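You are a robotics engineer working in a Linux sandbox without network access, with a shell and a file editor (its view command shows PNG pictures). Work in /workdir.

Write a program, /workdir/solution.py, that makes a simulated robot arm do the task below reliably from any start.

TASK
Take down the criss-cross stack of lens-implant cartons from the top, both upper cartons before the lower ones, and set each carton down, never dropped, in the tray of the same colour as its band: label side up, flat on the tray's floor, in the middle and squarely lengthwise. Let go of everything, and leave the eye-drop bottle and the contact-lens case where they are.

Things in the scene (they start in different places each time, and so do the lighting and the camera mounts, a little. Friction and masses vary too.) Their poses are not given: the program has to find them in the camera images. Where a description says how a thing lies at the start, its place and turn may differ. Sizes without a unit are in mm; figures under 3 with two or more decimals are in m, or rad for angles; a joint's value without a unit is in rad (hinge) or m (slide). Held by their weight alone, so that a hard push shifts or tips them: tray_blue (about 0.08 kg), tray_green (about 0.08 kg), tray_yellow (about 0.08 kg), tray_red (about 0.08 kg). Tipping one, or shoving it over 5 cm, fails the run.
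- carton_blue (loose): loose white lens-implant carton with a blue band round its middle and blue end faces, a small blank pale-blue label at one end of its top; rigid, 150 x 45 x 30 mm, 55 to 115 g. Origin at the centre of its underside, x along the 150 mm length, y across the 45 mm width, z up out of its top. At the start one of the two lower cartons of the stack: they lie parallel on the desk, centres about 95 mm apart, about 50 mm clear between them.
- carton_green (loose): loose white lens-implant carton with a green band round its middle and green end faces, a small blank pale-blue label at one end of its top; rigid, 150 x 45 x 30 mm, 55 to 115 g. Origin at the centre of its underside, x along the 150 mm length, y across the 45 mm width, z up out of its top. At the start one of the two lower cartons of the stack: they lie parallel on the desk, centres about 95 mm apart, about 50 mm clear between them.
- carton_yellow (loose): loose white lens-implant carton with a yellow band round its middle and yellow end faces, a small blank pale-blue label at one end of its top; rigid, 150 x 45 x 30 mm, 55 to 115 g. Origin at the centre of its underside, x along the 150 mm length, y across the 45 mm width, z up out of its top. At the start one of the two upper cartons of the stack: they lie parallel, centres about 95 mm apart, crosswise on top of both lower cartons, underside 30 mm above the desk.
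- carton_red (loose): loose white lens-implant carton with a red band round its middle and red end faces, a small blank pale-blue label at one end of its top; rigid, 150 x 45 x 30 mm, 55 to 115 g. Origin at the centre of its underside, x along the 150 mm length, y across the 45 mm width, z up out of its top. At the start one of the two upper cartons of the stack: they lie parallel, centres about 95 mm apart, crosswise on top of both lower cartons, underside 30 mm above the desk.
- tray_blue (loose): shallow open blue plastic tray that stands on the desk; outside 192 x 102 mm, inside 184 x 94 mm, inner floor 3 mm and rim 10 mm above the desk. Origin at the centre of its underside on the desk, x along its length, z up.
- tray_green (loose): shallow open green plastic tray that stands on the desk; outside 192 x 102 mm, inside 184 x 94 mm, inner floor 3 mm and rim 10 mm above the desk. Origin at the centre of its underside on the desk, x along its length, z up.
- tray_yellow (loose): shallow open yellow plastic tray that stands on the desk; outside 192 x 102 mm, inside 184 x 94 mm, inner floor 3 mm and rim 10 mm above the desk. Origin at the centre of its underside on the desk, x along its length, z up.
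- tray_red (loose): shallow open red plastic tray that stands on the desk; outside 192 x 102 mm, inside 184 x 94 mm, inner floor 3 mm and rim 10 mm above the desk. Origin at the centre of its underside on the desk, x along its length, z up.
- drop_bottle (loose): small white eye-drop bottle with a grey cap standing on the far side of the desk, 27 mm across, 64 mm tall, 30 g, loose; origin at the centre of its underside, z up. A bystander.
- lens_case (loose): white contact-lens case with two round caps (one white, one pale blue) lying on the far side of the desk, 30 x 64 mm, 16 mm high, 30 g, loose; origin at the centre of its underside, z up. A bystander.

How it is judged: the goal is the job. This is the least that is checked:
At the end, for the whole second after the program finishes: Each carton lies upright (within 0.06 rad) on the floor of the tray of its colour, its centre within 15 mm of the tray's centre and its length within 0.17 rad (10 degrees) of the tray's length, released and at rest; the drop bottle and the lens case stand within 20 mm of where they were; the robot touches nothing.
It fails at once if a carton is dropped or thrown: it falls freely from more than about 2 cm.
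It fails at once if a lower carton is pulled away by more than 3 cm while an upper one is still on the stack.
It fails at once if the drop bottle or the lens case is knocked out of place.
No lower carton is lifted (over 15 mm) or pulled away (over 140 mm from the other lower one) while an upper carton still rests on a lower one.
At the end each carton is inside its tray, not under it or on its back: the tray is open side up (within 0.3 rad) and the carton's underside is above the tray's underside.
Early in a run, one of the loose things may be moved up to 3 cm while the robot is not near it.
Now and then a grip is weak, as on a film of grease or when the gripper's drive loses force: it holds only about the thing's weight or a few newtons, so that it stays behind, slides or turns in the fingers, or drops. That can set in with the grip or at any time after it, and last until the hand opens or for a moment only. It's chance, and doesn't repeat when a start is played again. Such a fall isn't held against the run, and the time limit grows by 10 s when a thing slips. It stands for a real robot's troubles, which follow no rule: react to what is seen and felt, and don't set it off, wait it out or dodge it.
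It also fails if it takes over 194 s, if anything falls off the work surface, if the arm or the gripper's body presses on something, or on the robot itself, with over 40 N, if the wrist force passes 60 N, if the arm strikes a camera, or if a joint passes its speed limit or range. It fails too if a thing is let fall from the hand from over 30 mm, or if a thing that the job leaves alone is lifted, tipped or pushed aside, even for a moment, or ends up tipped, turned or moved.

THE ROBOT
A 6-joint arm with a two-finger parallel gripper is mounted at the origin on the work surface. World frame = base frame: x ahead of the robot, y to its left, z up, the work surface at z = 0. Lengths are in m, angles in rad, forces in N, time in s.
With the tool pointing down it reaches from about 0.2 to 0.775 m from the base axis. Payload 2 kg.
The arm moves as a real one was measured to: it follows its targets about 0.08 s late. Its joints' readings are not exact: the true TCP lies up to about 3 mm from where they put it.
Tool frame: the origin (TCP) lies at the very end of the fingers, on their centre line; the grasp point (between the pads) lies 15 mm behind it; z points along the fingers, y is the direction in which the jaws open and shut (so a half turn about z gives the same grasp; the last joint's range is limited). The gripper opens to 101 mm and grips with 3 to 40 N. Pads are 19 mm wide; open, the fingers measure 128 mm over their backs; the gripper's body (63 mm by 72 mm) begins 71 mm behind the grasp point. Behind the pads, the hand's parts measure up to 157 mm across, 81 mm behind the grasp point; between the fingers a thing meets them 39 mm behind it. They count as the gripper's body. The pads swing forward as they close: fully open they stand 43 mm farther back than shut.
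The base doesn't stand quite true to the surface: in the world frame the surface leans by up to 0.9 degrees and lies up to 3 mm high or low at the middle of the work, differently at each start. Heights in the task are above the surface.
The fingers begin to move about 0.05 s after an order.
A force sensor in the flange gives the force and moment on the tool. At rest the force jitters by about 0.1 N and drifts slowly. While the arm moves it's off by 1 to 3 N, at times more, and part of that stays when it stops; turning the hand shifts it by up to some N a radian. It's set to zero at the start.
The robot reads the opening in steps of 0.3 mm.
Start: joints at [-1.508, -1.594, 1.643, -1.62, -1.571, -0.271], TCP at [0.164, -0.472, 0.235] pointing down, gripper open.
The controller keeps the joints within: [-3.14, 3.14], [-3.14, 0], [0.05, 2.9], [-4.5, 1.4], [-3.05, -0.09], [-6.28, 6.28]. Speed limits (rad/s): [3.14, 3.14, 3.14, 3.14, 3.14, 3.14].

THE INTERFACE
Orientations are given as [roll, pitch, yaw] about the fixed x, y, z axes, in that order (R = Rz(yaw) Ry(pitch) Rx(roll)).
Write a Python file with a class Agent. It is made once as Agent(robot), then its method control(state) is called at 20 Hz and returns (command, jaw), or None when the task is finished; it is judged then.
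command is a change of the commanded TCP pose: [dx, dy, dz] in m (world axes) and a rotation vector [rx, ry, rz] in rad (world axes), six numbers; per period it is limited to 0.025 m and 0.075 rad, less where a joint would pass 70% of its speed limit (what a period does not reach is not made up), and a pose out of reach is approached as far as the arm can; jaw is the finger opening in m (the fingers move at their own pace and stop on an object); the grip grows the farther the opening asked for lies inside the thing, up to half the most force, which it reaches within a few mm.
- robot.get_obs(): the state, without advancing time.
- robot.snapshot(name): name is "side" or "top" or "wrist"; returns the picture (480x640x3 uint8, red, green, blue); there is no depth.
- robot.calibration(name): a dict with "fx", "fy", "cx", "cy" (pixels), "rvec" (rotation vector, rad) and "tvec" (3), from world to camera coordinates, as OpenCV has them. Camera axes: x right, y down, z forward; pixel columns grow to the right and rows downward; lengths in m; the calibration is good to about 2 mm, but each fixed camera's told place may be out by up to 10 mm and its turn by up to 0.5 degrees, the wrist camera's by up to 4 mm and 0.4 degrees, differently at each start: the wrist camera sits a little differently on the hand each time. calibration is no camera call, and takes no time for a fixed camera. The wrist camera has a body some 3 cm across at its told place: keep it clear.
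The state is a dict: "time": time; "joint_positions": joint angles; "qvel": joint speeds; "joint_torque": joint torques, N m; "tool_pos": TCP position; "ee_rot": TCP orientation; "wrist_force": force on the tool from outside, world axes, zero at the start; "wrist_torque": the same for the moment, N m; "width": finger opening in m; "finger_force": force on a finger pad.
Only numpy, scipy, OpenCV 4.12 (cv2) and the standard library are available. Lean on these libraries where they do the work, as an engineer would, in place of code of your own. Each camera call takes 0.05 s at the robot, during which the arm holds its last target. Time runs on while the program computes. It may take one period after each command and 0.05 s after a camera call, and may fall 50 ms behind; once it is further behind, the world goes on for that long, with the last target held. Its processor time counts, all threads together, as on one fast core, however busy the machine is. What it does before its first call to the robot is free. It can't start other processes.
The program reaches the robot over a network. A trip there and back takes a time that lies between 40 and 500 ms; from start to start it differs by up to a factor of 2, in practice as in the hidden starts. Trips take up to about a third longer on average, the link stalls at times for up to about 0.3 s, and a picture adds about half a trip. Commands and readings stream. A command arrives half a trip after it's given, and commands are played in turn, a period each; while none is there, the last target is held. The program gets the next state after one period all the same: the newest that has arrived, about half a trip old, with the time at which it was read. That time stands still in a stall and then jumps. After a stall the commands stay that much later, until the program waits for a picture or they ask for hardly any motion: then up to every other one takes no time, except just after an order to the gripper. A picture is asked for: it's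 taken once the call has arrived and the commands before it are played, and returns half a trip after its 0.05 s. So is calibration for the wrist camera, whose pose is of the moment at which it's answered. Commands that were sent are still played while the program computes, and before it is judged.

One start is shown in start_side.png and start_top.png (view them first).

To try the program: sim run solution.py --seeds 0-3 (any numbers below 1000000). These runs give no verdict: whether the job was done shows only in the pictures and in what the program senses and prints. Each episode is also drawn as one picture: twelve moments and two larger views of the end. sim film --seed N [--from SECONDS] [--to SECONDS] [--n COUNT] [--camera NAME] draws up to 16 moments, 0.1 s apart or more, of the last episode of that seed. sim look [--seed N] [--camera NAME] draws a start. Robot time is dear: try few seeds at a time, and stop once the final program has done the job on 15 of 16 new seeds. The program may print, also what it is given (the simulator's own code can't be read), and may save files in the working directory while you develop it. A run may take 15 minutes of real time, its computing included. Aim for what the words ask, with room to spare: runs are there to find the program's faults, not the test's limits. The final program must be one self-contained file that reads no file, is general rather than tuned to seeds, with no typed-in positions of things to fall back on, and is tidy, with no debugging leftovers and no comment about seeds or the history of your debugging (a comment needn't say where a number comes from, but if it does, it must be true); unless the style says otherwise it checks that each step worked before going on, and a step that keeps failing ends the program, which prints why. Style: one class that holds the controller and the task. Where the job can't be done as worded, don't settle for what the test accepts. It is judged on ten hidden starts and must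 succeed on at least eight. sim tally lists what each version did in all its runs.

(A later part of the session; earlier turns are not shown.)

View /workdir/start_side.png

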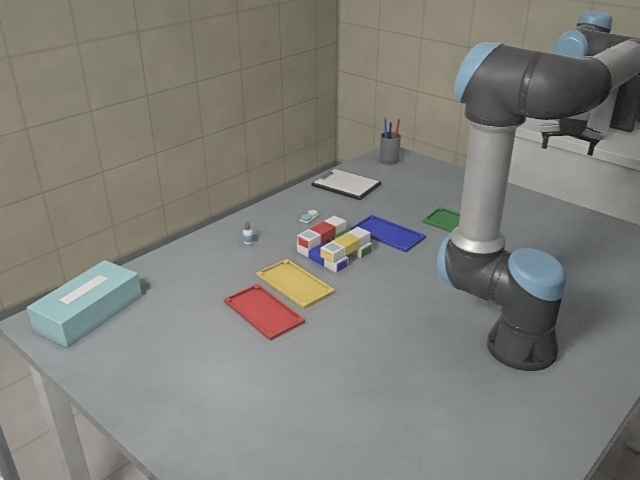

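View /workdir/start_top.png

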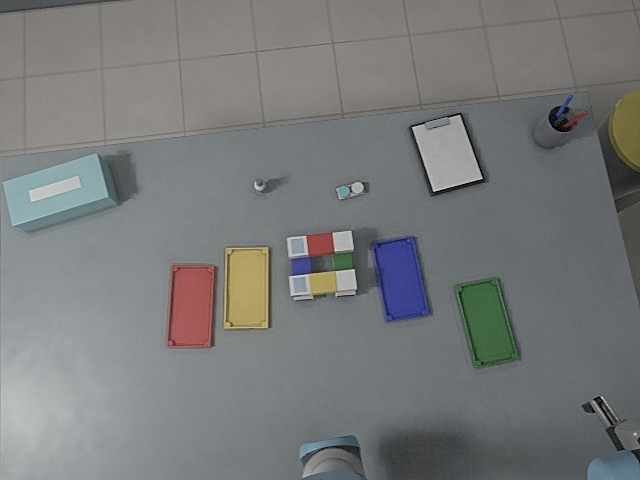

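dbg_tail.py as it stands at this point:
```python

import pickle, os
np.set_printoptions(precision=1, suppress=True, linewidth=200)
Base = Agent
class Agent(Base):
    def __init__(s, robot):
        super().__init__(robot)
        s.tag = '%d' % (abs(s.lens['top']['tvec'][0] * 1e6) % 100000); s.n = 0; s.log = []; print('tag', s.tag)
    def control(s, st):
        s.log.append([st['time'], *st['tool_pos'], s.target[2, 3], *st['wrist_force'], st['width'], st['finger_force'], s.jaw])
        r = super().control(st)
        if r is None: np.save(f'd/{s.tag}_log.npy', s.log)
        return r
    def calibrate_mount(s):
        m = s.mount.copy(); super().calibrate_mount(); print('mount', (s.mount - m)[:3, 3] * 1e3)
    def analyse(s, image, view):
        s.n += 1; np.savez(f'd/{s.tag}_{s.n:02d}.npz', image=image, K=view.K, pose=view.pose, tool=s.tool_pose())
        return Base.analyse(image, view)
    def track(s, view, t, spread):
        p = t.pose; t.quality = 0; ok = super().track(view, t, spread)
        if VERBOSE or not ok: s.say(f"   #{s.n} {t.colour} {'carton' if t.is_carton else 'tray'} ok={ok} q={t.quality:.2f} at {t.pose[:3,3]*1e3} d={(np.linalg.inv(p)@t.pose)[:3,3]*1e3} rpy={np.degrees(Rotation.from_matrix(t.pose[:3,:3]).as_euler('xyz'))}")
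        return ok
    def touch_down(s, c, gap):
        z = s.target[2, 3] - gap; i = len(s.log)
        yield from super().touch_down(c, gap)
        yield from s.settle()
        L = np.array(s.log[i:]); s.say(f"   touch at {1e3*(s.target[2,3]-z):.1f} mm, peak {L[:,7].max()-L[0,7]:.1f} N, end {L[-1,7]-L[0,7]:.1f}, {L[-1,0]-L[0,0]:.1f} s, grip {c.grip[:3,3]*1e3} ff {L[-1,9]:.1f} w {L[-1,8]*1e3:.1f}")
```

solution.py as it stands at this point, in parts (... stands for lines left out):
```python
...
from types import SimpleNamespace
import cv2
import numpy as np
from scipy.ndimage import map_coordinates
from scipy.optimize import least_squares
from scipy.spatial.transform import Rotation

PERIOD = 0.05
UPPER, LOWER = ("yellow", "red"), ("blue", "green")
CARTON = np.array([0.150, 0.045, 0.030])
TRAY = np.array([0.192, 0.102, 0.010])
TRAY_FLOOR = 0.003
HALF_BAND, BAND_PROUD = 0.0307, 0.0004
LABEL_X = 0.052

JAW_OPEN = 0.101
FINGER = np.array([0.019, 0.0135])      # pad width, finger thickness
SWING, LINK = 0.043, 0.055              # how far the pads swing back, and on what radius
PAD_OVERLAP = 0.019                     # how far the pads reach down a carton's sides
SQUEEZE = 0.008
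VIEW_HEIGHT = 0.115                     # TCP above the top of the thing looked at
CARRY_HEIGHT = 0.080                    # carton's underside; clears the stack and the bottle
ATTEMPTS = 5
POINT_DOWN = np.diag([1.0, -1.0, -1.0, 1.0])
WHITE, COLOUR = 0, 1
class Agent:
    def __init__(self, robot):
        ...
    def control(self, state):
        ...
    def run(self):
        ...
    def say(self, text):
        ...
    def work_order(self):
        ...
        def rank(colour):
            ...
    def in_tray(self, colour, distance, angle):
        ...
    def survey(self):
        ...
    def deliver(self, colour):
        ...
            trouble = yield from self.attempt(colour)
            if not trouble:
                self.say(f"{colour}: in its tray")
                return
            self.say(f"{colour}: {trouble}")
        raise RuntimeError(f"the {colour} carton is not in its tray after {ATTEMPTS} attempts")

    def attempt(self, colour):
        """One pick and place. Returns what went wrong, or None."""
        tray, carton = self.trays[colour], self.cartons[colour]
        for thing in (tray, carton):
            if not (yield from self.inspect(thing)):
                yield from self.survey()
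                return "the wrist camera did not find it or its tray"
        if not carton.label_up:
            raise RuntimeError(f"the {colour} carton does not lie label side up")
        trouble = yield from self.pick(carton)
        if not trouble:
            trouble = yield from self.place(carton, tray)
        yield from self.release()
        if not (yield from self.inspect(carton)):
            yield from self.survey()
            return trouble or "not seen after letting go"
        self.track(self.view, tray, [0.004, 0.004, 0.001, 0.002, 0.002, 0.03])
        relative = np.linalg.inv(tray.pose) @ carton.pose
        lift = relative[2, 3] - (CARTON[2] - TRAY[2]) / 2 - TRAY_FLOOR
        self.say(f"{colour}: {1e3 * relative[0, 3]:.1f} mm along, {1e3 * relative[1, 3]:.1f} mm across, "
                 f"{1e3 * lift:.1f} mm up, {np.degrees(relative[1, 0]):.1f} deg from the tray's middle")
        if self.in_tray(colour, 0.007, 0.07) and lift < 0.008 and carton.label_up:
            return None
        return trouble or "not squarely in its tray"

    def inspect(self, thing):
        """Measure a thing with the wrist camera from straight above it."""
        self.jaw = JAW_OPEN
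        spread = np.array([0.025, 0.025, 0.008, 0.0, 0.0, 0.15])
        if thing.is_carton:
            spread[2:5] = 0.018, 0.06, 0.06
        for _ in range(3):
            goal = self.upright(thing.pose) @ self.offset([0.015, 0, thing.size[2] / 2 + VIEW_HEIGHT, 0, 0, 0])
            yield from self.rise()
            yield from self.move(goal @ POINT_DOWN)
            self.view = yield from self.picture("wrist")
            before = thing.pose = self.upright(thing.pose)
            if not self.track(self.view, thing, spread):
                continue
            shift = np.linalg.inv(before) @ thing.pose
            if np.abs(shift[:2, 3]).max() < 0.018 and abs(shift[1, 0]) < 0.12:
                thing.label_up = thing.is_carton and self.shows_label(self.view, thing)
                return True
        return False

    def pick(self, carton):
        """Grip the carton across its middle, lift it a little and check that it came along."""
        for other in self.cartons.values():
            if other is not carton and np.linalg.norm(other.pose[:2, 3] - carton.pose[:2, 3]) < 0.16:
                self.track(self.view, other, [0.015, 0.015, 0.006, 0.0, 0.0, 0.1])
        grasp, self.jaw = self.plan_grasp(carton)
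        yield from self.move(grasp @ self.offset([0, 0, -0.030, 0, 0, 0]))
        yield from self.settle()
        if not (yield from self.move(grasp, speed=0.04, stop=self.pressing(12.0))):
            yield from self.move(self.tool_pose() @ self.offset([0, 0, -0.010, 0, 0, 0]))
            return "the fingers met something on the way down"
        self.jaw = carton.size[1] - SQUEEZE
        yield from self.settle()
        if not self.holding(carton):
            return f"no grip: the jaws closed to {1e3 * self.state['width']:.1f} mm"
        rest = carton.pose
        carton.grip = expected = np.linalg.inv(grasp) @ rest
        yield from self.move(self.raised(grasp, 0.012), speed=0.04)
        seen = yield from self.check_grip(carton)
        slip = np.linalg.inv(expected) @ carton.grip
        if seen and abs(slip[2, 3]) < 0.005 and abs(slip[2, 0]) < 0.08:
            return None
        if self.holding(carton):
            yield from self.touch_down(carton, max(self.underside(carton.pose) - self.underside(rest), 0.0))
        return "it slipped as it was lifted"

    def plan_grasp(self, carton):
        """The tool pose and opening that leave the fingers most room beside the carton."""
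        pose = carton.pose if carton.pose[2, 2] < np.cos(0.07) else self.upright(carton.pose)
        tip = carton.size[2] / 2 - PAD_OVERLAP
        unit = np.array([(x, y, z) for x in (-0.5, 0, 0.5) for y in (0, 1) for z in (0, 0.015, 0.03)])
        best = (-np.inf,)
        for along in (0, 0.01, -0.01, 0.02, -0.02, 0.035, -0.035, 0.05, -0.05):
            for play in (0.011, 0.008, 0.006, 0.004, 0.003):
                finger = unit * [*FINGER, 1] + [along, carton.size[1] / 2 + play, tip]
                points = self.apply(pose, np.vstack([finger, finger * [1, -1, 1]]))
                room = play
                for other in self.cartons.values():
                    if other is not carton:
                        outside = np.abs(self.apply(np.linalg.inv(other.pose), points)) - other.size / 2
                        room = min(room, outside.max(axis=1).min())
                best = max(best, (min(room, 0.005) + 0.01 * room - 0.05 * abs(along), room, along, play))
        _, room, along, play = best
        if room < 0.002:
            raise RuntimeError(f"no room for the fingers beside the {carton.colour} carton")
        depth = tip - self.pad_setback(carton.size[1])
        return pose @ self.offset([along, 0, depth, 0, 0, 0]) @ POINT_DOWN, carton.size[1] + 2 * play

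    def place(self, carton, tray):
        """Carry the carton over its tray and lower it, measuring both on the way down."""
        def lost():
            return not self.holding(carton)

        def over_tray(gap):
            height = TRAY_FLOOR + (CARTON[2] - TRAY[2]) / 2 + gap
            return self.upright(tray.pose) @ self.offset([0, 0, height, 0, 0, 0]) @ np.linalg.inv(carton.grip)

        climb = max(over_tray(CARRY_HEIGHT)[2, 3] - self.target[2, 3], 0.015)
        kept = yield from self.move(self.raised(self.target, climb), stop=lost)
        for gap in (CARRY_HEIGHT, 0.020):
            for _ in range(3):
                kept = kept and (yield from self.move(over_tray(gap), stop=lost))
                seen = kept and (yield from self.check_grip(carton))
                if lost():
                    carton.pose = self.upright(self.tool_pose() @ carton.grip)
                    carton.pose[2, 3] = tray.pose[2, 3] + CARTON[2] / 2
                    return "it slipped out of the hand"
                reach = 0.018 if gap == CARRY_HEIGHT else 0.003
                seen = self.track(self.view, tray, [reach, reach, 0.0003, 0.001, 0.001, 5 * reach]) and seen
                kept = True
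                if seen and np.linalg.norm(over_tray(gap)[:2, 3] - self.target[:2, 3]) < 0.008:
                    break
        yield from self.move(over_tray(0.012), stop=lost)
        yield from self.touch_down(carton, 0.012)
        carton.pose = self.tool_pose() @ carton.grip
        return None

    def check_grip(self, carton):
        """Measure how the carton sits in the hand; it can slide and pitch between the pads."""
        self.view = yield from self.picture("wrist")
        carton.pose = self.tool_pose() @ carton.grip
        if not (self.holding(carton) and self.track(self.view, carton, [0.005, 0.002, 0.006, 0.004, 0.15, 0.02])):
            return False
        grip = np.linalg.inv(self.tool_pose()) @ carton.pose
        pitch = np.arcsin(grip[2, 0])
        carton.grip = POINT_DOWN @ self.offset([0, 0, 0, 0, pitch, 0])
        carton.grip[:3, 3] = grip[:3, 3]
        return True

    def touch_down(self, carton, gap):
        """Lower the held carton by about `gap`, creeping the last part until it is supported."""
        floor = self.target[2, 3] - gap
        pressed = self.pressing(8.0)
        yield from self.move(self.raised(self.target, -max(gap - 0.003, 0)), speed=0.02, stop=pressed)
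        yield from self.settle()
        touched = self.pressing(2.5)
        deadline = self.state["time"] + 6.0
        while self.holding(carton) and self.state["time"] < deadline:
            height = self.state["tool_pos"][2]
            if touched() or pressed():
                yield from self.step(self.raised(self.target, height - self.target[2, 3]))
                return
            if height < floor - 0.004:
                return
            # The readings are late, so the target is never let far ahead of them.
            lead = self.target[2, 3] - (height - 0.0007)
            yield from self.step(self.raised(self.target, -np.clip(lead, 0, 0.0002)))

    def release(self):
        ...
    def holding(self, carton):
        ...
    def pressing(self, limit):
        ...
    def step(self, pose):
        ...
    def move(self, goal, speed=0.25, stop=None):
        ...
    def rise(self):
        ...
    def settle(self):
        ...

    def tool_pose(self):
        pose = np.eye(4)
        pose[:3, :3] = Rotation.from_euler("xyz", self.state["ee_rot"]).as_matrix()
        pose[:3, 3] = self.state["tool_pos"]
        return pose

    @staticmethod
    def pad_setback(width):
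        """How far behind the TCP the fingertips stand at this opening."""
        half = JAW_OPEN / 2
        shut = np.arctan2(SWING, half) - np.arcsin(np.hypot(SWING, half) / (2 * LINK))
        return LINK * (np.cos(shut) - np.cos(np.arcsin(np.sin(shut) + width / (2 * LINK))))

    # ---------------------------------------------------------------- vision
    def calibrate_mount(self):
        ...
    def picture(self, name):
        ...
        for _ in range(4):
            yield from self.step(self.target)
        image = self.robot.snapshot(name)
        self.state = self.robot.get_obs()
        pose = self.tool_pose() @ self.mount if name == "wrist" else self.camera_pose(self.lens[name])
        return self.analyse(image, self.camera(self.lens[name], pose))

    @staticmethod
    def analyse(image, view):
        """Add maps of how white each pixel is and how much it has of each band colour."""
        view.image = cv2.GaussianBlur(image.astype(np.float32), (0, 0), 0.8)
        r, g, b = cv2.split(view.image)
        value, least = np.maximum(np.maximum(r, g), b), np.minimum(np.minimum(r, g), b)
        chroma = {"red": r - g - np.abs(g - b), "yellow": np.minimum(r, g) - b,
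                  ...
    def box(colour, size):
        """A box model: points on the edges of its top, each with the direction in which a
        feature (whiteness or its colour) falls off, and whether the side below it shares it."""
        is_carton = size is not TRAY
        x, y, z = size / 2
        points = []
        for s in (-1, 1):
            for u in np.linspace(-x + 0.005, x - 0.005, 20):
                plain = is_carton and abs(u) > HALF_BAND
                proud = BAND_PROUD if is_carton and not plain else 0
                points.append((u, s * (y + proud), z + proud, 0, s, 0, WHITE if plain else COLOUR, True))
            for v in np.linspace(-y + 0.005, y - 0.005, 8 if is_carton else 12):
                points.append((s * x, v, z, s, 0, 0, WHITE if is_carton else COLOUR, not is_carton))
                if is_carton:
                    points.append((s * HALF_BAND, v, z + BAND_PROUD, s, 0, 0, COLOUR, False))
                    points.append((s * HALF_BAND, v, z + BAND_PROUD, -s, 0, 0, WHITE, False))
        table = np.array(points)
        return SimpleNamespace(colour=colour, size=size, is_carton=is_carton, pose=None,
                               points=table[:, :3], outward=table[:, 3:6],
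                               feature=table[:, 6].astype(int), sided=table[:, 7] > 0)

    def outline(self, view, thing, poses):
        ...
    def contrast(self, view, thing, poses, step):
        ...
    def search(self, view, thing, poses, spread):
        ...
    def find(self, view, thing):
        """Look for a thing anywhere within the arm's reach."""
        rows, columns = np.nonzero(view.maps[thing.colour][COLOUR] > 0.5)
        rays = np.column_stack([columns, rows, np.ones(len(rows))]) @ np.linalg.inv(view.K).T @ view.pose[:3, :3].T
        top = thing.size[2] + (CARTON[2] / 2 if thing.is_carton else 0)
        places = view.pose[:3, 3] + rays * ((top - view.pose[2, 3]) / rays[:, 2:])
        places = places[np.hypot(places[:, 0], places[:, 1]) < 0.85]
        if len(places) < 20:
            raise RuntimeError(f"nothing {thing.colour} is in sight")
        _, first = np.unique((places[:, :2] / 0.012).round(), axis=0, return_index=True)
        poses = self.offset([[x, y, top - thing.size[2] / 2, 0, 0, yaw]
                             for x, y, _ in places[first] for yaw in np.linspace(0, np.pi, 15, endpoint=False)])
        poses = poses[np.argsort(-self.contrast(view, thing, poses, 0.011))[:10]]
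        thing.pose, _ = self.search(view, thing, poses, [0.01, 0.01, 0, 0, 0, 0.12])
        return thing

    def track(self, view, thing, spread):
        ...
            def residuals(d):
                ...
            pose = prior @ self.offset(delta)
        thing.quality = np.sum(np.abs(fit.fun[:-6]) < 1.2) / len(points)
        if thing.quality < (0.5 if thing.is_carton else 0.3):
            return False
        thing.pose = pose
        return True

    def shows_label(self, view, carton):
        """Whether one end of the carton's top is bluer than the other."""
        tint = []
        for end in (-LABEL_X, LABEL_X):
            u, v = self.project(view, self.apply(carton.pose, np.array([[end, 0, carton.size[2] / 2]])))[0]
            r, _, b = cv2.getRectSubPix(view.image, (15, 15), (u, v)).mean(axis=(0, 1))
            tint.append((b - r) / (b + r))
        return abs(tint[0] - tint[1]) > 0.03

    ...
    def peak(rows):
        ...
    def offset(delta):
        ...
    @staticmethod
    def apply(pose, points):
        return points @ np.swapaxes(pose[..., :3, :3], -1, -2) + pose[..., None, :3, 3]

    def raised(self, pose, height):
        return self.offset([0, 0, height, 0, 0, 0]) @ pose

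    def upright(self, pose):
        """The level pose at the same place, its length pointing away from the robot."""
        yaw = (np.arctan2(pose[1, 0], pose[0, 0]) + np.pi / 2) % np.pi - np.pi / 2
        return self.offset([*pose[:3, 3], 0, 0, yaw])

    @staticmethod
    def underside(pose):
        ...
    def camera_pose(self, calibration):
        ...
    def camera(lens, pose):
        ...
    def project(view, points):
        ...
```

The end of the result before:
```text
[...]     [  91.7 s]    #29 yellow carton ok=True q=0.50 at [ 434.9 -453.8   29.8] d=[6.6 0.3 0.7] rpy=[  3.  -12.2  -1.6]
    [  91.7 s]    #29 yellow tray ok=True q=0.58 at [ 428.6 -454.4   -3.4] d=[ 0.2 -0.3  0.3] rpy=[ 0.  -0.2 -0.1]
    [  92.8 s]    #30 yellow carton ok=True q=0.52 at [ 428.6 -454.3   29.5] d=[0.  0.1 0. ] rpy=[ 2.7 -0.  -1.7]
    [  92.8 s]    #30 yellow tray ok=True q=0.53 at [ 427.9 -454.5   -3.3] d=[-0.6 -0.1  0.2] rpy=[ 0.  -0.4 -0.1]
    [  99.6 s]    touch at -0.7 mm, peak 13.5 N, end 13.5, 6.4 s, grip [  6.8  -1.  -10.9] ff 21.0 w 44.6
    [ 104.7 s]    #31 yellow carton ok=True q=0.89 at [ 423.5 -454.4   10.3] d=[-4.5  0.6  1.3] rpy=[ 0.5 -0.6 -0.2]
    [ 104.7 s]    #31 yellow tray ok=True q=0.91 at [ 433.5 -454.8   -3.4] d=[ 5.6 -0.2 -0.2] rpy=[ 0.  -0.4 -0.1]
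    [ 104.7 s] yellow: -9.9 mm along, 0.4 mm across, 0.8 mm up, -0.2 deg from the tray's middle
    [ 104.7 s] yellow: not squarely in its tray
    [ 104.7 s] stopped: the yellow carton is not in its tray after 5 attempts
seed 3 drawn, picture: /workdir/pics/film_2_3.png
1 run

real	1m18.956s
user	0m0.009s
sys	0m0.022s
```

```bash
cd /workdir; cat > show.py <<'E'
import sys,numpy as np,cv2
tag=sys.argv[1]; I=[cv2.putText(np.load(f'd/{tag}_{int(n):02d}.npz')['image'][...,::-1].copy(),n,(5,25),0,.8,(255,0,255),2) for n in sys.argv[2:]]
while len(I)%3: I.append(I[0]*0)
cv2.imwrite('m.png',np.vstack([np.hstack(I[i:i+3]) for i in range(0,len(I),3)]))
E
python3 show.py 23959 3 4 5 6 7 10 27 29 31; python3 -c "
import numpy as np;np.set_printoptions(precision=2,suppress=True,linewidth=200)
L=np.load('d/23959_log.npy');L[:,[1,2,3,4,8,10]]*=1e3
print(L[(L[:,0]>33.1)&(L[:,0]<36.2)])"
```

View /workdir/m.png

```text
[[ 33.12 579.44  -4.69  42.31  42.14  -0.28   0.31  -1.35  44.59  19.49  37.  ]
 [ 33.17 579.44  -4.69  42.31  41.36  -0.24   0.29  -1.41  44.59  19.49  37.  ]
 [ 33.22 579.44  -4.69  42.31  40.18  -0.63   0.1   -1.76  44.59  19.49  37.  ]
 [ 33.27 579.44  -4.68  42.31  38.72  -0.22   0.31  -1.7   44.59  19.49  37.  ]
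 [ 33.33 579.44  -4.69  42.31  37.17  -0.27   0.33  -1.58  44.59  19.49  37.  ]
 [ 33.37 579.45  -4.69  42.27  35.71  -0.22   0.15  -1.31  44.59  19.49  37.  ]
 [ 33.42 579.48  -4.7   41.91  34.53  -0.53  -0.48  -1.37  44.59  19.49  37.  ]
 [ 33.47 579.51  -4.71  41.33  33.75  -0.59  -0.24  -1.18  44.59  19.49  37.  ]
 [ 33.52 579.5   -4.7   40.03  33.48  -0.13  -0.22  -0.86  44.59  19.49  37.  ]
 [ 33.58 579.48  -4.7   38.62  33.48  -0.33  -0.31  -0.92  44.59  19.49  37.  ]
 [ 33.62 579.46  -4.69  37.37  33.48  -0.64   0.49  -1.58  44.59  19.49  37.  ]
 [ 33.67 579.43  -4.68  35.7   33.48  -0.5    0.65  -1.8   44.59  19.49  37.  ]
 [ 33.73 579.4   -4.68  34.55  33.48  -0.14   0.54  -1.54  44.59  19.49  37.  ]
 [ 33.77 579.37  -4.68  33.78  33.48  -0.4    0.29  -1.58  44.59  19.49  37.  ]
 [ 33.82 579.37  -4.67  33.47  33.28  -0.57   0.49  -1.57  44.59  19.49  37.  ]
 [ 33.87 579.39  -4.68  33.36  33.08  -0.57   0.26  -1.39  44.59  19.49  37.  ]
 [ 33.92 579.42  -4.68  33.36  32.88  -0.47   0.23  -1.33  44.59  19.49  37.  ]
 [ 33.98 579.43  -4.69  33.37  32.68  -0.46   0.47  -1.19  44.59  19.49  37.  ]
 [ 34.02 579.43  -4.69  33.38  32.67  -0.62   0.3   -0.86  44.59  19.49  37.  ]
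 [ 34.08 579.44  -4.69  33.33  32.67  -0.26   0.22  -1.21  44.59  19.49  37.  ]
 [ 34.12 579.45  -4.69  33.22  32.63  -0.3    0.2   -0.97  44.59  19.49  37.  ]
 [ 34.17 579.45  -4.69  33.02  32.52  -0.57   0.28  -1.08  44.59  19.49  37.  ]
 [ 34.22 579.44  -4.69  32.82  32.32  -0.3    0.36  -1.14  44.59  19.49  37.  ]
 [ 34.27 579.43  -4.69  32.64  32.12  -0.33   0.44  -1.28  44.59  19.49  37.  ]
 [ 34.33 579.42  -4.68  32.58  31.94  -0.07   0.42  -1.35  44.59  19.49  37.  ]
 [ 34.38 579.43  -4.69  32.56  31.88  -0.59   0.47  -0.96  44.59  19.49  37.  ]
 [ 34.42 579.44  -4.69  32.51  31.86  -0.61   0.51  -0.86  44.59  19.49  37.  ]
 [ 34.48 579.44  -4.69  32.39  31.81  -0.39   0.77  -1.27  44.59  19.49  37.  ]
 [ 34.52 579.44  -4.69  32.26  31.69  -0.22   0.59  -1.22  44.59  19.49  37.  ]
 [ 34.58 579.44  -4.69  32.04  31.56  -0.24   0.31  -1.29  44.59  19.49  37.  ]
 [ 34.62 579.43  -4.68  31.9   31.36  -0.05   0.44  -1.76  44.59  19.49  37.  ]
 [ 34.67 579.43  -4.68  31.79  31.2   -0.45   0.2   -1.38  44.59  19.49  37.  ]
 [ 34.72 579.43  -4.68  31.76  31.09  -0.21   0.36  -1.4   44.59  19.49  37.  ]
 [ 34.77 579.44  -4.69  31.69  31.06  -0.12   0.23  -1.49  44.59  19.49  37.  ]
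 [ 34.82 579.44  -4.69  31.6   30.99  -0.18   0.37  -1.32  44.59  19.49  37.  ]
 [ 34.88 579.44  -4.69  31.44  30.9   -0.42   0.33  -1.35  44.59  19.49  37.  ]
 [ 34.92 579.44  -4.69  31.27  30.74  -0.31   0.34  -1.37  44.59  19.49  37.  ]
 [ 34.98 579.43  -4.69  31.12  30.57  -0.38   0.33  -1.11  44.59  19.49  37.  ]
 [ 35.02 579.43  -4.68  31.02  30.42  -0.26   0.09  -1.53  44.59  19.49  37.  ]
 [ 35.07 579.43  -4.68  30.97  30.32  -0.56   0.18  -1.35  44.59  19.49  37.  ]
 [ 35.12 579.44  -4.69  30.9   30.27  -0.3   -0.    -1.37  44.59  19.49  37.  ]
 [ 35.17 579.44  -4.68  30.79  30.2   -0.53   0.26  -1.35  44.59  19.49  37.  ]
 [ 35.23 579.45  -4.69  30.67  30.09  -1.88   0.29   1.98  44.59  19.77  37.  ]
 [ 35.27 579.46  -4.69  30.64  30.67  -3.1    0.42   3.79  44.59  19.98  37.  ]
 [ 35.33 579.48  -4.7   30.62  30.67  -4.35   0.43   6.09  44.59  20.17  37.  ]
 [ 35.37 579.48  -4.7   30.61  30.67  -4.39   0.51   7.11  44.59  20.24  37.  ]
 [ 35.42 579.49  -4.7   30.59  30.67  -5.28   0.78   7.86  44.59  20.33  37.  ]
 [ 35.48 579.5   -4.7   30.58  30.67  -6.06   0.75   9.41  44.59  20.46  37.  ]
 [ 35.52 579.46  -4.69  30.65  30.67  -2.85   0.33   2.55  44.59  19.83  57.  ]
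 [ 35.57 579.48  -4.7   30.69  30.67  -0.94   0.21  -0.06  44.59  19.59  57.  ]
 [ 35.62 579.5   -4.7   30.69  30.67  -0.87  -0.02   0.15  44.59  19.6   57.  ]
 [ 35.67 579.5   -4.7   30.69  30.67  -0.47   0.13   0.19  44.59  19.61  57.  ]
 [ 35.73 579.5   -4.7   30.69  30.67  -0.68   0.26   0.49  44.59  19.61  57.  ]
 [ 35.77 579.5   -4.7   30.67  30.67  -0.43   0.11  -0.26  46.58   0.    57.  ]
 [ 35.82 579.5   -4.71  30.66  30.67  -0.46   0.17  -0.07  51.69   0.    57.  ]
 [ 35.87 579.51  -4.71  30.67  30.67  -0.3    0.09   0.12  56.52   0.    57.  ]
 [ 35.92 579.51  -4.71  30.67  30.67  -0.36   0.18  -0.06  57.08   0.    57.  ]
 [ 35.98 579.51  -4.71  30.67  30.67  -0.23   0.26  -0.06  57.08   0.    57.  ]
 [ 36.02 579.51  -4.71  30.67  30.67  -0.42  -0.07  -0.22  57.08   0.    57.  ]
 [ 36.08 579.51  -4.71  30.67  30.67  -0.31   0.19  -0.16  57.08   0.    57.  ]
 [ 36.12 579.51  -4.7   30.67  32.    -0.39   0.27  -0.09  57.08   0.    57.  ]
 [ 36.17 579.51  -4.71  30.67  35.8   -0.33   0.18  -0.09  57.08   0.    57.  ]]
```

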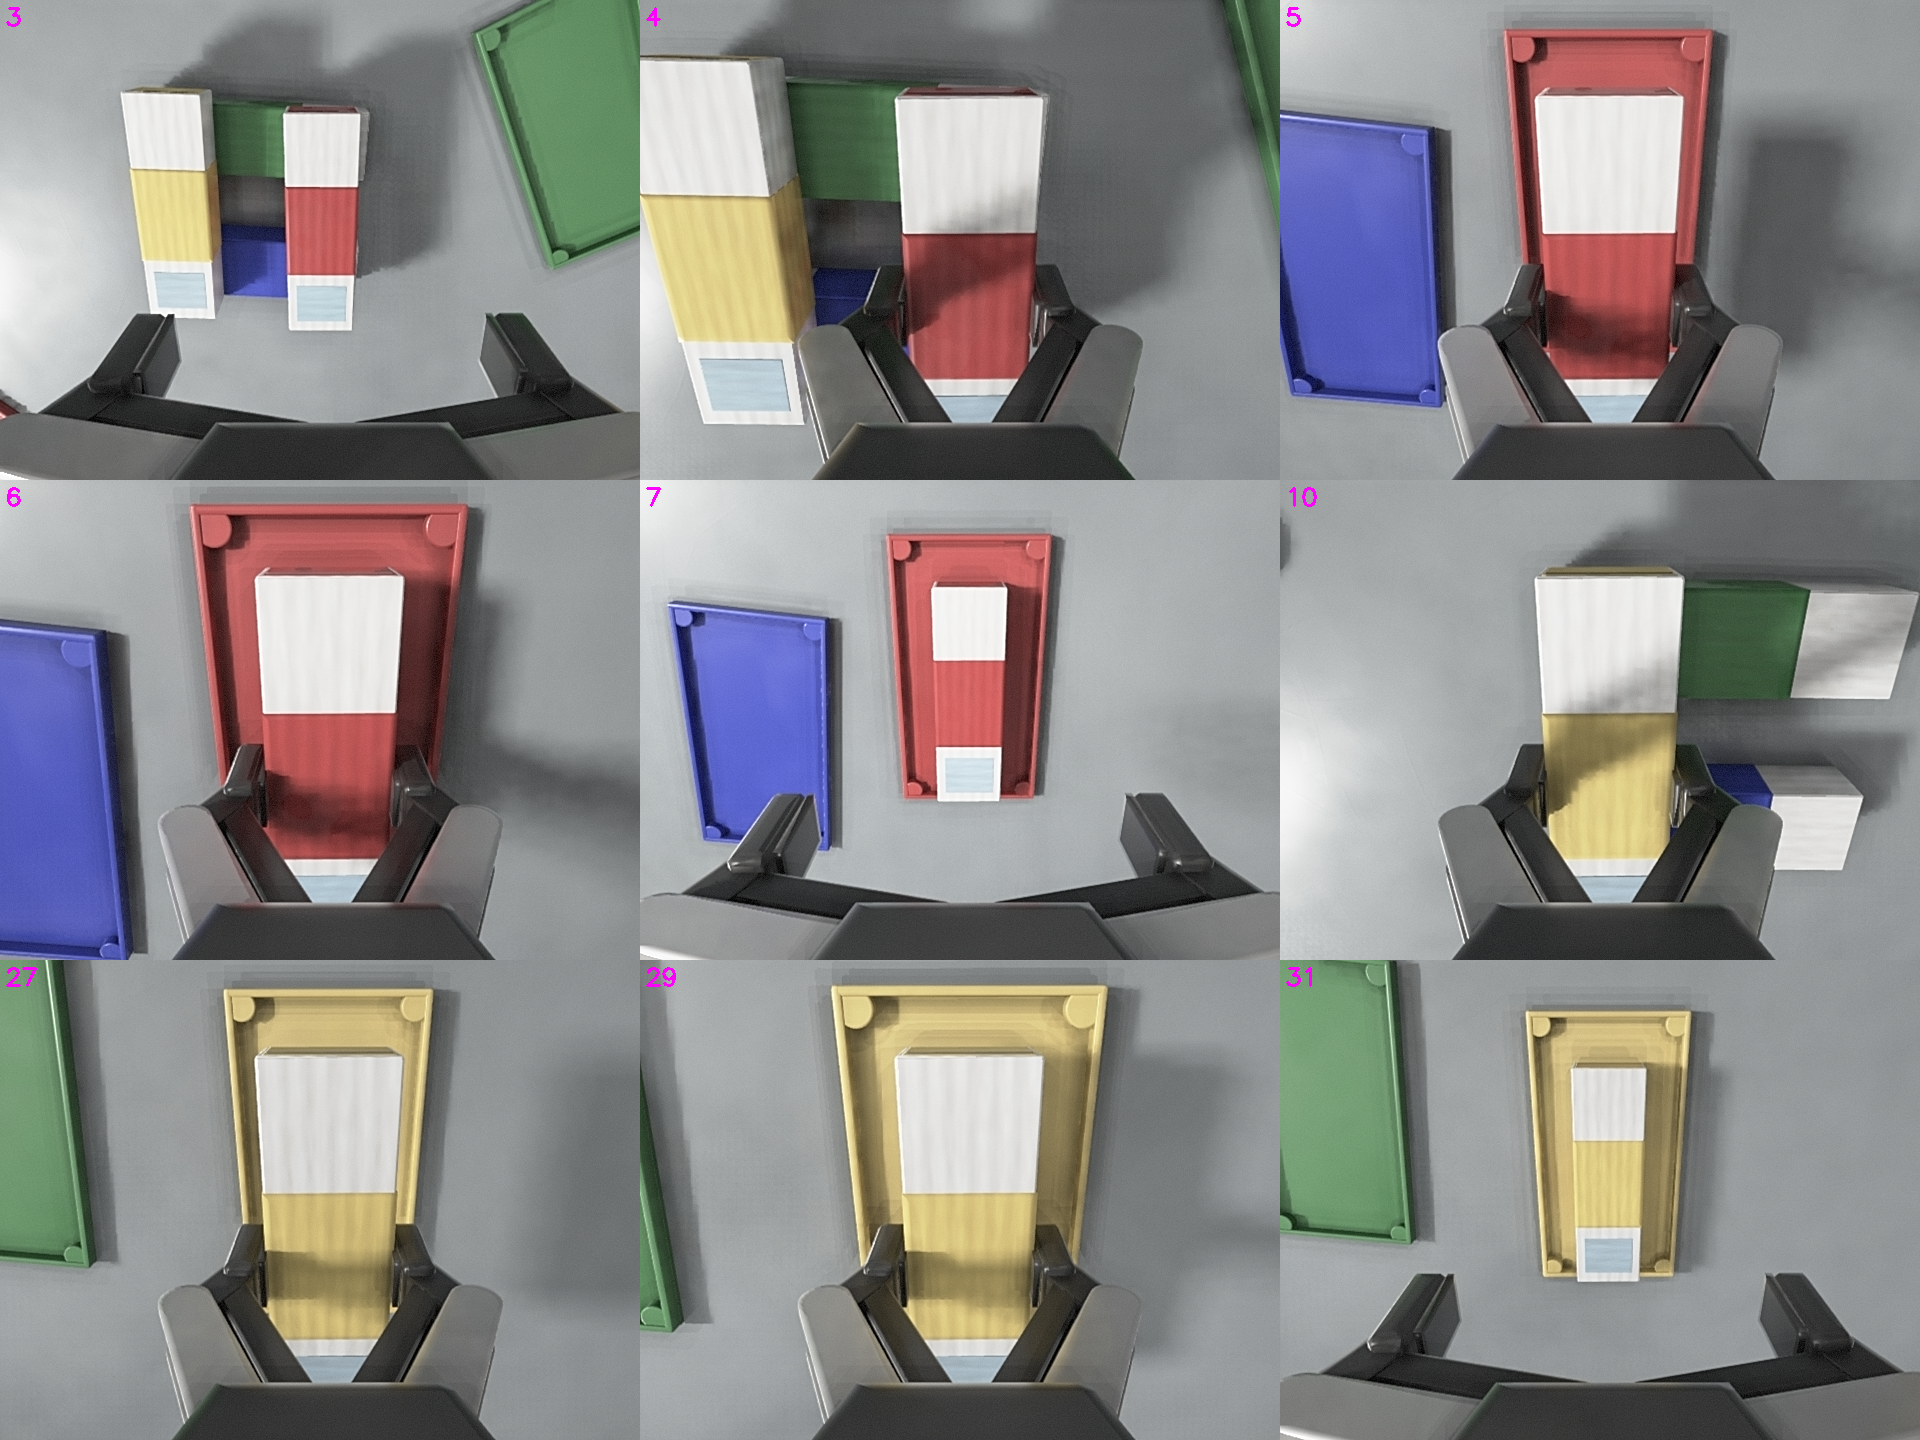

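```bash
cd /workdir; python3 - <<'E'
s=open('solution.py').read()
def rep(a,b):
    global s
    assert s.count(a)==1,(s.count(a),a); s=s.replace(a,b)
def between(a,b,new):
    global s
    i=s.index(a); j=s.index(b,i); s=s[:i]+new+s[j:]
between('    def attempt(','    def pick(','''    def attempt(self, colour):
        """One pick and place. Returns what went wrong, or None."""
        tray, carton = self.trays[colour], self.cartons[colour]
        for thing in (carton,) if tray.measured else (tray, carton):
            if not (yield from self.inspect(thing)):
                yield from self.survey()
                return "the wrist camera did not find it or its tray"
        if not carton.label_up:
            raise RuntimeError(f"the {colour} carton does not lie label side up")
        trouble = (yield from self.pick(carton)) or (yield from self.place(carton, tray))
        fell = trouble and not self.holding(carton)
        yield from self.release()
        if fell or not (yield from self.inspect(carton)):
            yield from self.survey()
            return trouble or "not seen after letting go"
        if trouble:
            return trouble
        if not self.track(self.view, tray, [0.004, 0.004, 0.001, 0.002, 0.002, 0.03]):
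            tray.measured = False
            return "its tray was not seen after letting go"
        relative = np.linalg.inv(tray.pose) @ carton.pose
        along, across, lift = 1e3 * (relative[:3, 3] - [0, 0, SEAT])
        self.say(f"{colour}: {along:.1f} mm along, {across:.1f} mm across, {lift:.1f} mm up and "
                 f"{np.degrees(relative[1, 0]):.1f} deg off the tray's middle")
        if not (self.in_tray(colour, 0.007, 0.07) and abs(lift) < 6 and carton.label_up):
            return "not squarely in its tray"
        return None

    def inspect(self, thing):
        """Measure a thing with the wrist camera from straight above it."""
        self.jaw = JAW_OPEN
        spread = [0.022, 0.022, 0.015, 0.04, 0.04, 0.15] if thing.is_carton else [0.022, 0.022, 0.008, 0.005, 0.005, 0.15]
        if thing.pose[0, 0] < 0:
            thing.pose = thing.pose @ self.offset([0, 0, 0, 0, 0, np.pi])
        for _ in range(3):
            before = thing.pose = self.level(thing.pose)
            yield from self.rise()
            yield from self.move(before @ self.offset([0.015, 0, thing.size[2] / 2 + VIEW_HEIGHT, 0, 0, 0]) @ POINT_DOWN)
            self.view = yield from self.picture("wrist")
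            if not self.track(self.view, thing, spread):
                continue
            shift = np.linalg.inv(before) @ thing.pose
            if np.abs(shift[:2, 3]).max() < 0.018 and abs(shift[1, 0]) < 0.12:
                thing.measured = True
                thing.label_up = thing.is_carton and self.shows_label(self.view, thing)
                return True
        return False

''')
rep("TRAY_FLOOR = 0.003\n","SEAT = 0.003 + (CARTON[2] - TRAY[2]) / 2   # a seated carton's centre above its tray's centre\n")
rep("else self.upright(carton.pose)","else self.level(carton.pose)")
between('    def place(','    def touch_down(','''    def place(self, carton, tray):
        """Carry the carton over its tray and lower it, measuring both on the way down."""
        def lost():
            return not self.holding(carton)

        def over_tray(gap):
            return tray.pose @ self.offset([0, 0, SEAT + gap, 0, 0, 0]) @ np.linalg.inv(carton.grip)

        climb = max(over_tray(CARRY_HEIGHT)[2, 3] - self.target[2, 3], 0.015)
        yield from self.move(self.raised(self.target, climb), stop=lost)
        for gap, reach in ((CARRY_HEIGHT, 0.016), (0.018, 0.003)):
            for _ in range(3):
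                yield from self.move(over_tray(gap), stop=lost)
                seen = not lost() and (yield from self.check_grip(carton))
                if lost():
                    return "it slipped out of the hand"
                seen &= self.track(self.view, tray, [reach, reach, 0.0002, 0.001, 0.001, 5 * reach], in_hand=True)
                if seen and np.linalg.norm(over_tray(gap)[:2, 3] - self.target[:2, 3]) < 0.008:
                    break
        yield from self.move(over_tray(0.012), stop=lost)
        yield from self.touch_down(carton, 0.012)
        carton.pose = self.tool_pose() @ carton.grip
        return None

    def check_grip(self, carton):
        """Measure how the carton sits in the hand; it can slide and pitch between the pads."""
        self.view = yield from self.picture("wrist")
        carton.pose = self.tool_pose() @ carton.grip
        spread = [0.005, 0.002, 0.006, 0.004, 0.15, 0.01]
        if not (self.holding(carton) and self.track(self.view, carton, spread, in_hand=True)):
            return False
        grip = np.linalg.inv(self.tool_pose()) @ carton.pose
        carton.grip = POINT_DOWN @ self.offset([0, 0, 0, 0, np.arcsin(grip[2, 0]), 0])
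        carton.grip[:3, 3] = grip[:3, 3]
        return True

''')
rep("max(gap - 0.003, 0)","max(gap - 0.0035, 0)")
between('        table = np.array(points)','    def find(','''        return SimpleNamespace(colour=colour, size=size, is_carton=is_carton, edges=np.array(points),
                               pose=None, measured=False)

    @staticmethod
    def visible_edges(thing, in_hand):
        """The edge points that the hand doesn't hide. With a carton in it, those are the far
        ends of carton and tray, and the middle of the band's near edge."""
        edges = thing.edges
        x, y, across = edges[:, 0], edges[:, 1], edges[:, 3] != 0
        if in_hand and thing.is_carton:
            edges = edges[(x >= HALF_BAND) | (across & (x >= -HALF_BAND) & (np.abs(y) < 0.014))]
        elif in_hand:
            edges = edges[x > -0.01]
        return SimpleNamespace(colour=thing.colour, height=thing.size[2], points=edges[:, :3], outward=edges[:, 3:6],
                               feature=edges[:, 6].astype(int), sided=edges[:, 7] > 0)

    @staticmethod
    def outline(view, model, poses):
        """The model's edge points as seen: where a side shows, the outline is its lower edge."""
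        eye = np.einsum("...ji,...j->...i", poses[..., :3, :3], view.pose[:3, 3] - poses[..., :3, 3])
        shows = model.sided & (eye @ model.outward.T > np.sum(model.points * model.outward, axis=1))
        return model.points - shows[..., None] * [0, 0, model.height]

    def contrast(self, view, model, poses, step):
        """For each pose, how much the picture differs between inside and outside of the edges."""
        maps = view.maps[model.colour]
        points = self.outline(view, model, poses)
        values, visible = [], True
        for side in (-step, step):
            u, v = np.moveaxis(self.project(view, self.apply(poses, points + side * model.outward)), -1, 0)
            column, row = np.clip(u + 0.5, 0, 639).astype(int), np.clip(v + 0.5, 0, 479).astype(int)
            visible = visible & (np.abs(column - u) < 1) & (np.abs(row - v) < 1)
            values.append(np.clip(maps[model.feature, row, column], 0, 1))
        return np.mean((values[0] - values[1]) * visible, axis=-1)

    def search(self, view, model, poses, spread):
        """Annealed random search around `poses` for the pose of highest contrast."""
        for count, shrink, step in ((1500, 1.0, 0.010), (500, 0.4, 0.006), (400, 0.2, 0.004), (300, 0.08, 0.002)):
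            moves = self.offset(self.rng.normal(size=(count, 6)) * shrink * np.asarray(spread))
            poses = np.concatenate([poses, poses[self.rng.integers(len(poses), size=count)] @ moves])
            poses = poses[np.argsort(-self.contrast(view, model, poses, step))[:20]]
        return poses[0]

''')
between('        poses = poses[np.argsort(-self.contrast(view, thing, poses, 0.011))','    def shows_label(','''        model = self.visible_edges(thing, False)
        poses = poses[np.argsort(-self.contrast(view, model, poses, 0.011))[:10]]
        thing.pose = self.search(view, model, poses, [0.01, 0.01, 0, 0, 0, 0.12])
        return thing

    def track(self, view, thing, spread, in_hand=False):
        """Update a thing's pose, known to about `spread` in its own axes, from a wrist picture.
        Returns whether enough of its edges were found; if not, the pose is left as it was."""
        model, prior = self.visible_edges(thing, in_hand), thing.pose
        quality, pose = self.refine(view, model, prior, prior, spread)
        for _ in range(4):
            if quality > 0.85:
                break
            fit = self.refine(view, model, self.search(view, model, prior[None], spread), prior, spread)
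            quality, pose = max((quality, pose), fit, key=lambda result: result[0])
        thing.quality = quality
        if quality > 0.55:
            thing.pose = pose
        return quality > 0.55

    def refine(self, view, model, pose, prior, spread):
        """Fit the model to the nearest edges; returns the share of them that agree, and the pose."""
        change = np.linalg.inv(prior) @ pose
        delta = np.concatenate([change[:3, 3], Rotation.from_matrix(change[:3, :3]).as_rotvec()])
        for radius in (9, 6, 4, 3):
            points = self.outline(view, model, pose)
            pixels = self.project(view, self.apply(pose, points))
            along = self.project(view, self.apply(pose, points + 0.001 * np.cross(model.outward, [0, 0, 1]))) - pixels
            normal = along[:, ::-1] * [1, -1] / np.linalg.norm(along, axis=1, keepdims=True)
            u, v = np.moveaxis(pixels[:, None] + np.arange(-radius, radius + 1)[:, None] * normal[:, None], -1, 0)
            layer = np.broadcast_to(model.feature[:, None], u.shape)
            profile = map_coordinates(view.linear[model.colour], [layer, v, u], order=1, cval=np.nan)
            place, strength = self.peak(np.nan_to_num(-np.gradient(profile, axis=1)))
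            found = (strength > 0.03) & np.isfinite(profile).all(axis=1)
            if found.mean() < 0.25:
                return 0.0, pose
            edges = pixels + (place - radius)[:, None] * normal

            def residuals(d):
                miss = self.project(view, self.apply(prior @ self.offset(d), points)) - edges
                return np.concatenate([np.sum(miss * normal, axis=1)[found], d / spread])

            fit = least_squares(residuals, delta, loss="cauchy", f_scale=radius / 4,
                                x_scale=[1, 1, 1, 20, 20, 20], max_nfev=8)
            delta = fit.x
            pose = prior @ self.offset(delta)
        return np.sum(np.exp(-(fit.fun[:-6] / 1.5) ** 2)) / len(points), pose

''')
between('    def upright(','    @staticmethod\n    def underside','''    def level(self, pose):
        """The same place and heading without any tilt."""
        return self.offset([*pose[:3, 3], 0, 0, np.arctan2(pose[1, 0], pose[0, 0])])

''')
rep("[0.015, 0.015, 0.006, 0.0, 0.0, 0.1]","[0.015, 0.015, 0.012, 0.005, 0.005, 0.1]")
open('solution.py','w').write(s)
s=open('dbg_tail.py').read()
s=s.replace("def track(s, view, t, spread):","def track(s, view, t, spread, in_hand=False):").replace("track(view, t, spread)","track(view, t, spread, in_hand)")
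open('dbg_tail.py','w').write(s)
E
cat > off3.py <<'E'
import numpy as np,solution as S,time
from types import SimpleNamespace as NS
from scipy.spatial.transform import Rotation as Rot
np.set_printoptions(precision=1,suppress=True,linewidth=200)
a=S.Agent.__new__(S.Agent); a.rng=np.random.default_rng(1)
def load(tag,n):
    d=np.load(f'd/{tag}_{n:02d}.npz'); K=d['K']; return a.analyse(d['image'],a.camera(dict(fx=K[0,0],fy=K[1,1],cx=K[0,2],cy=K[1,2]),d['pose'])),d['tool']
if __name__=='__main__':
  for n,c in ((4,'red'),(5,'red'),(6,'red'),(10,'yellow'),(14,'yellow'),(27,'yellow'),(29,'yellow')):
    v,T=load(23959,n)
    for d in ([0]*6,[0,0,.012,0,0,0],[0,0,.005,0,.3,0],[.005,0,0,0,-.3,0]):
        t=a.box(c,S.CARTON); t.pose=T@S.POINT_DOWN@a.offset([0,0,.0103,0,0,0])@a.offset(d); t0=time.time()
        ok=a.track(v,t,[0.005, 0.002, 0.006, 0.004, 0.15, 0.01],True); g=np.linalg.inv(T@S.POINT_DOWN)@t.pose
        print(n,ok,round(t.quality,2),g[:3,3]*1e3,np.degrees(Rot.from_matrix(g[:3,:3]).as_rotvec()),round(time.time()-t0,2))
E
OMP_NUM_THREADS=1 python3 off3.py
```

```text
4 True 0.95 [ 0.4  0.4 10.5] [ 0.  -0.   0.1] 0.04
4 True 0.95 [ 0.4  0.4 10.5] [ 0.  -0.   0.1] 0.03
4 True 0.95 [ 0.4  0.4 10.5] [ 0.  -0.   0.1] 0.04
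4 True 0.95 [ 0.4  0.4 10.5] [ 0.  -0.   0.1] 0.03
5 True 0.97 [ 0.4  0.4 10.5] [ 0.  -0.1  0.1] 0.04
5 True 0.97 [ 0.4  0.4 10.5] [ 0.  -0.1  0.1] 0.03
5 True 0.97 [ 0.4  0.4 10.5] [ 0.  -0.1  0.1] 0.03
5 True 0.97 [ 0.4  0.4 10.5] [ 0.  -0.1  0.1] 0.03
6 True 0.98 [ 0.5  0.3 10.6] [ 0.  -0.3  0.1] 0.04
6 True 0.98 [ 0.5  0.3 10.6] [ 0.  -0.3  0.1] 0.03
6 True 0.98 [ 0.5  0.3 10.6] [ 0.  -0.3  0.1] 0.03
6 True 0.98 [ 0.5  0.3 10.6] [ 0.  -0.3  0.1] 0.03
10 True 0.96 [ 0.4  0.4 10.5] [ 0.  -0.2  0.1] 0.04
10 True 0.96 [ 0.5  0.4 10.5] [ 0.  -0.2  0.1] 0.03
10 True 0.96 [ 0.5  0.4 10.5] [ 0.  -0.2  0.1] 0.03
10 True 0.96 [ 0.5  0.4 10.5] [ 0.  -0.2  0.1] 0.03
14 True 0.92 [ 0.4  0.4 10.5] [ 0.  -0.1  0.1] 0.04
14 True 0.92 [ 0.4  0.4 10.5] [ 0.  -0.1  0.1] 0.04
14 True 0.92 [ 0.4  0.4 10.5] [ 0.  -0.1  0.1] 0.04
14 True 0.92 [ 0.4  0.4 10.5] [ 0.  -0.1  0.1] 0.03
27 True 0.88 [ 0.2  0.6 10.4] [0.  0.4 0.2] 0.04
27 True 0.88 [ 0.3  0.6 10.4] [0.  0.4 0.2] 0.04
27 True 0.88 [ 0.3  0.6 10.4] [0.1 0.4 0.2] 0.04
27 True 0.88 [ 0.3  0.6 10.4] [0.  0.4 0.2] 0.03
29 True 0.94 [ 0.7  0.4 11. ] [0.  0.  0.2] 0.03
29 True 0.94 [ 0.7  0.4 11. ] [0.  0.  0.2] 0.03
29 True 0.94 [ 0.7  0.4 11. ] [0.1 0.  0.2] 0.03
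29 True 0.94 [ 0.7  0.4 11. ] [0.  0.  0.2] 0.03
```

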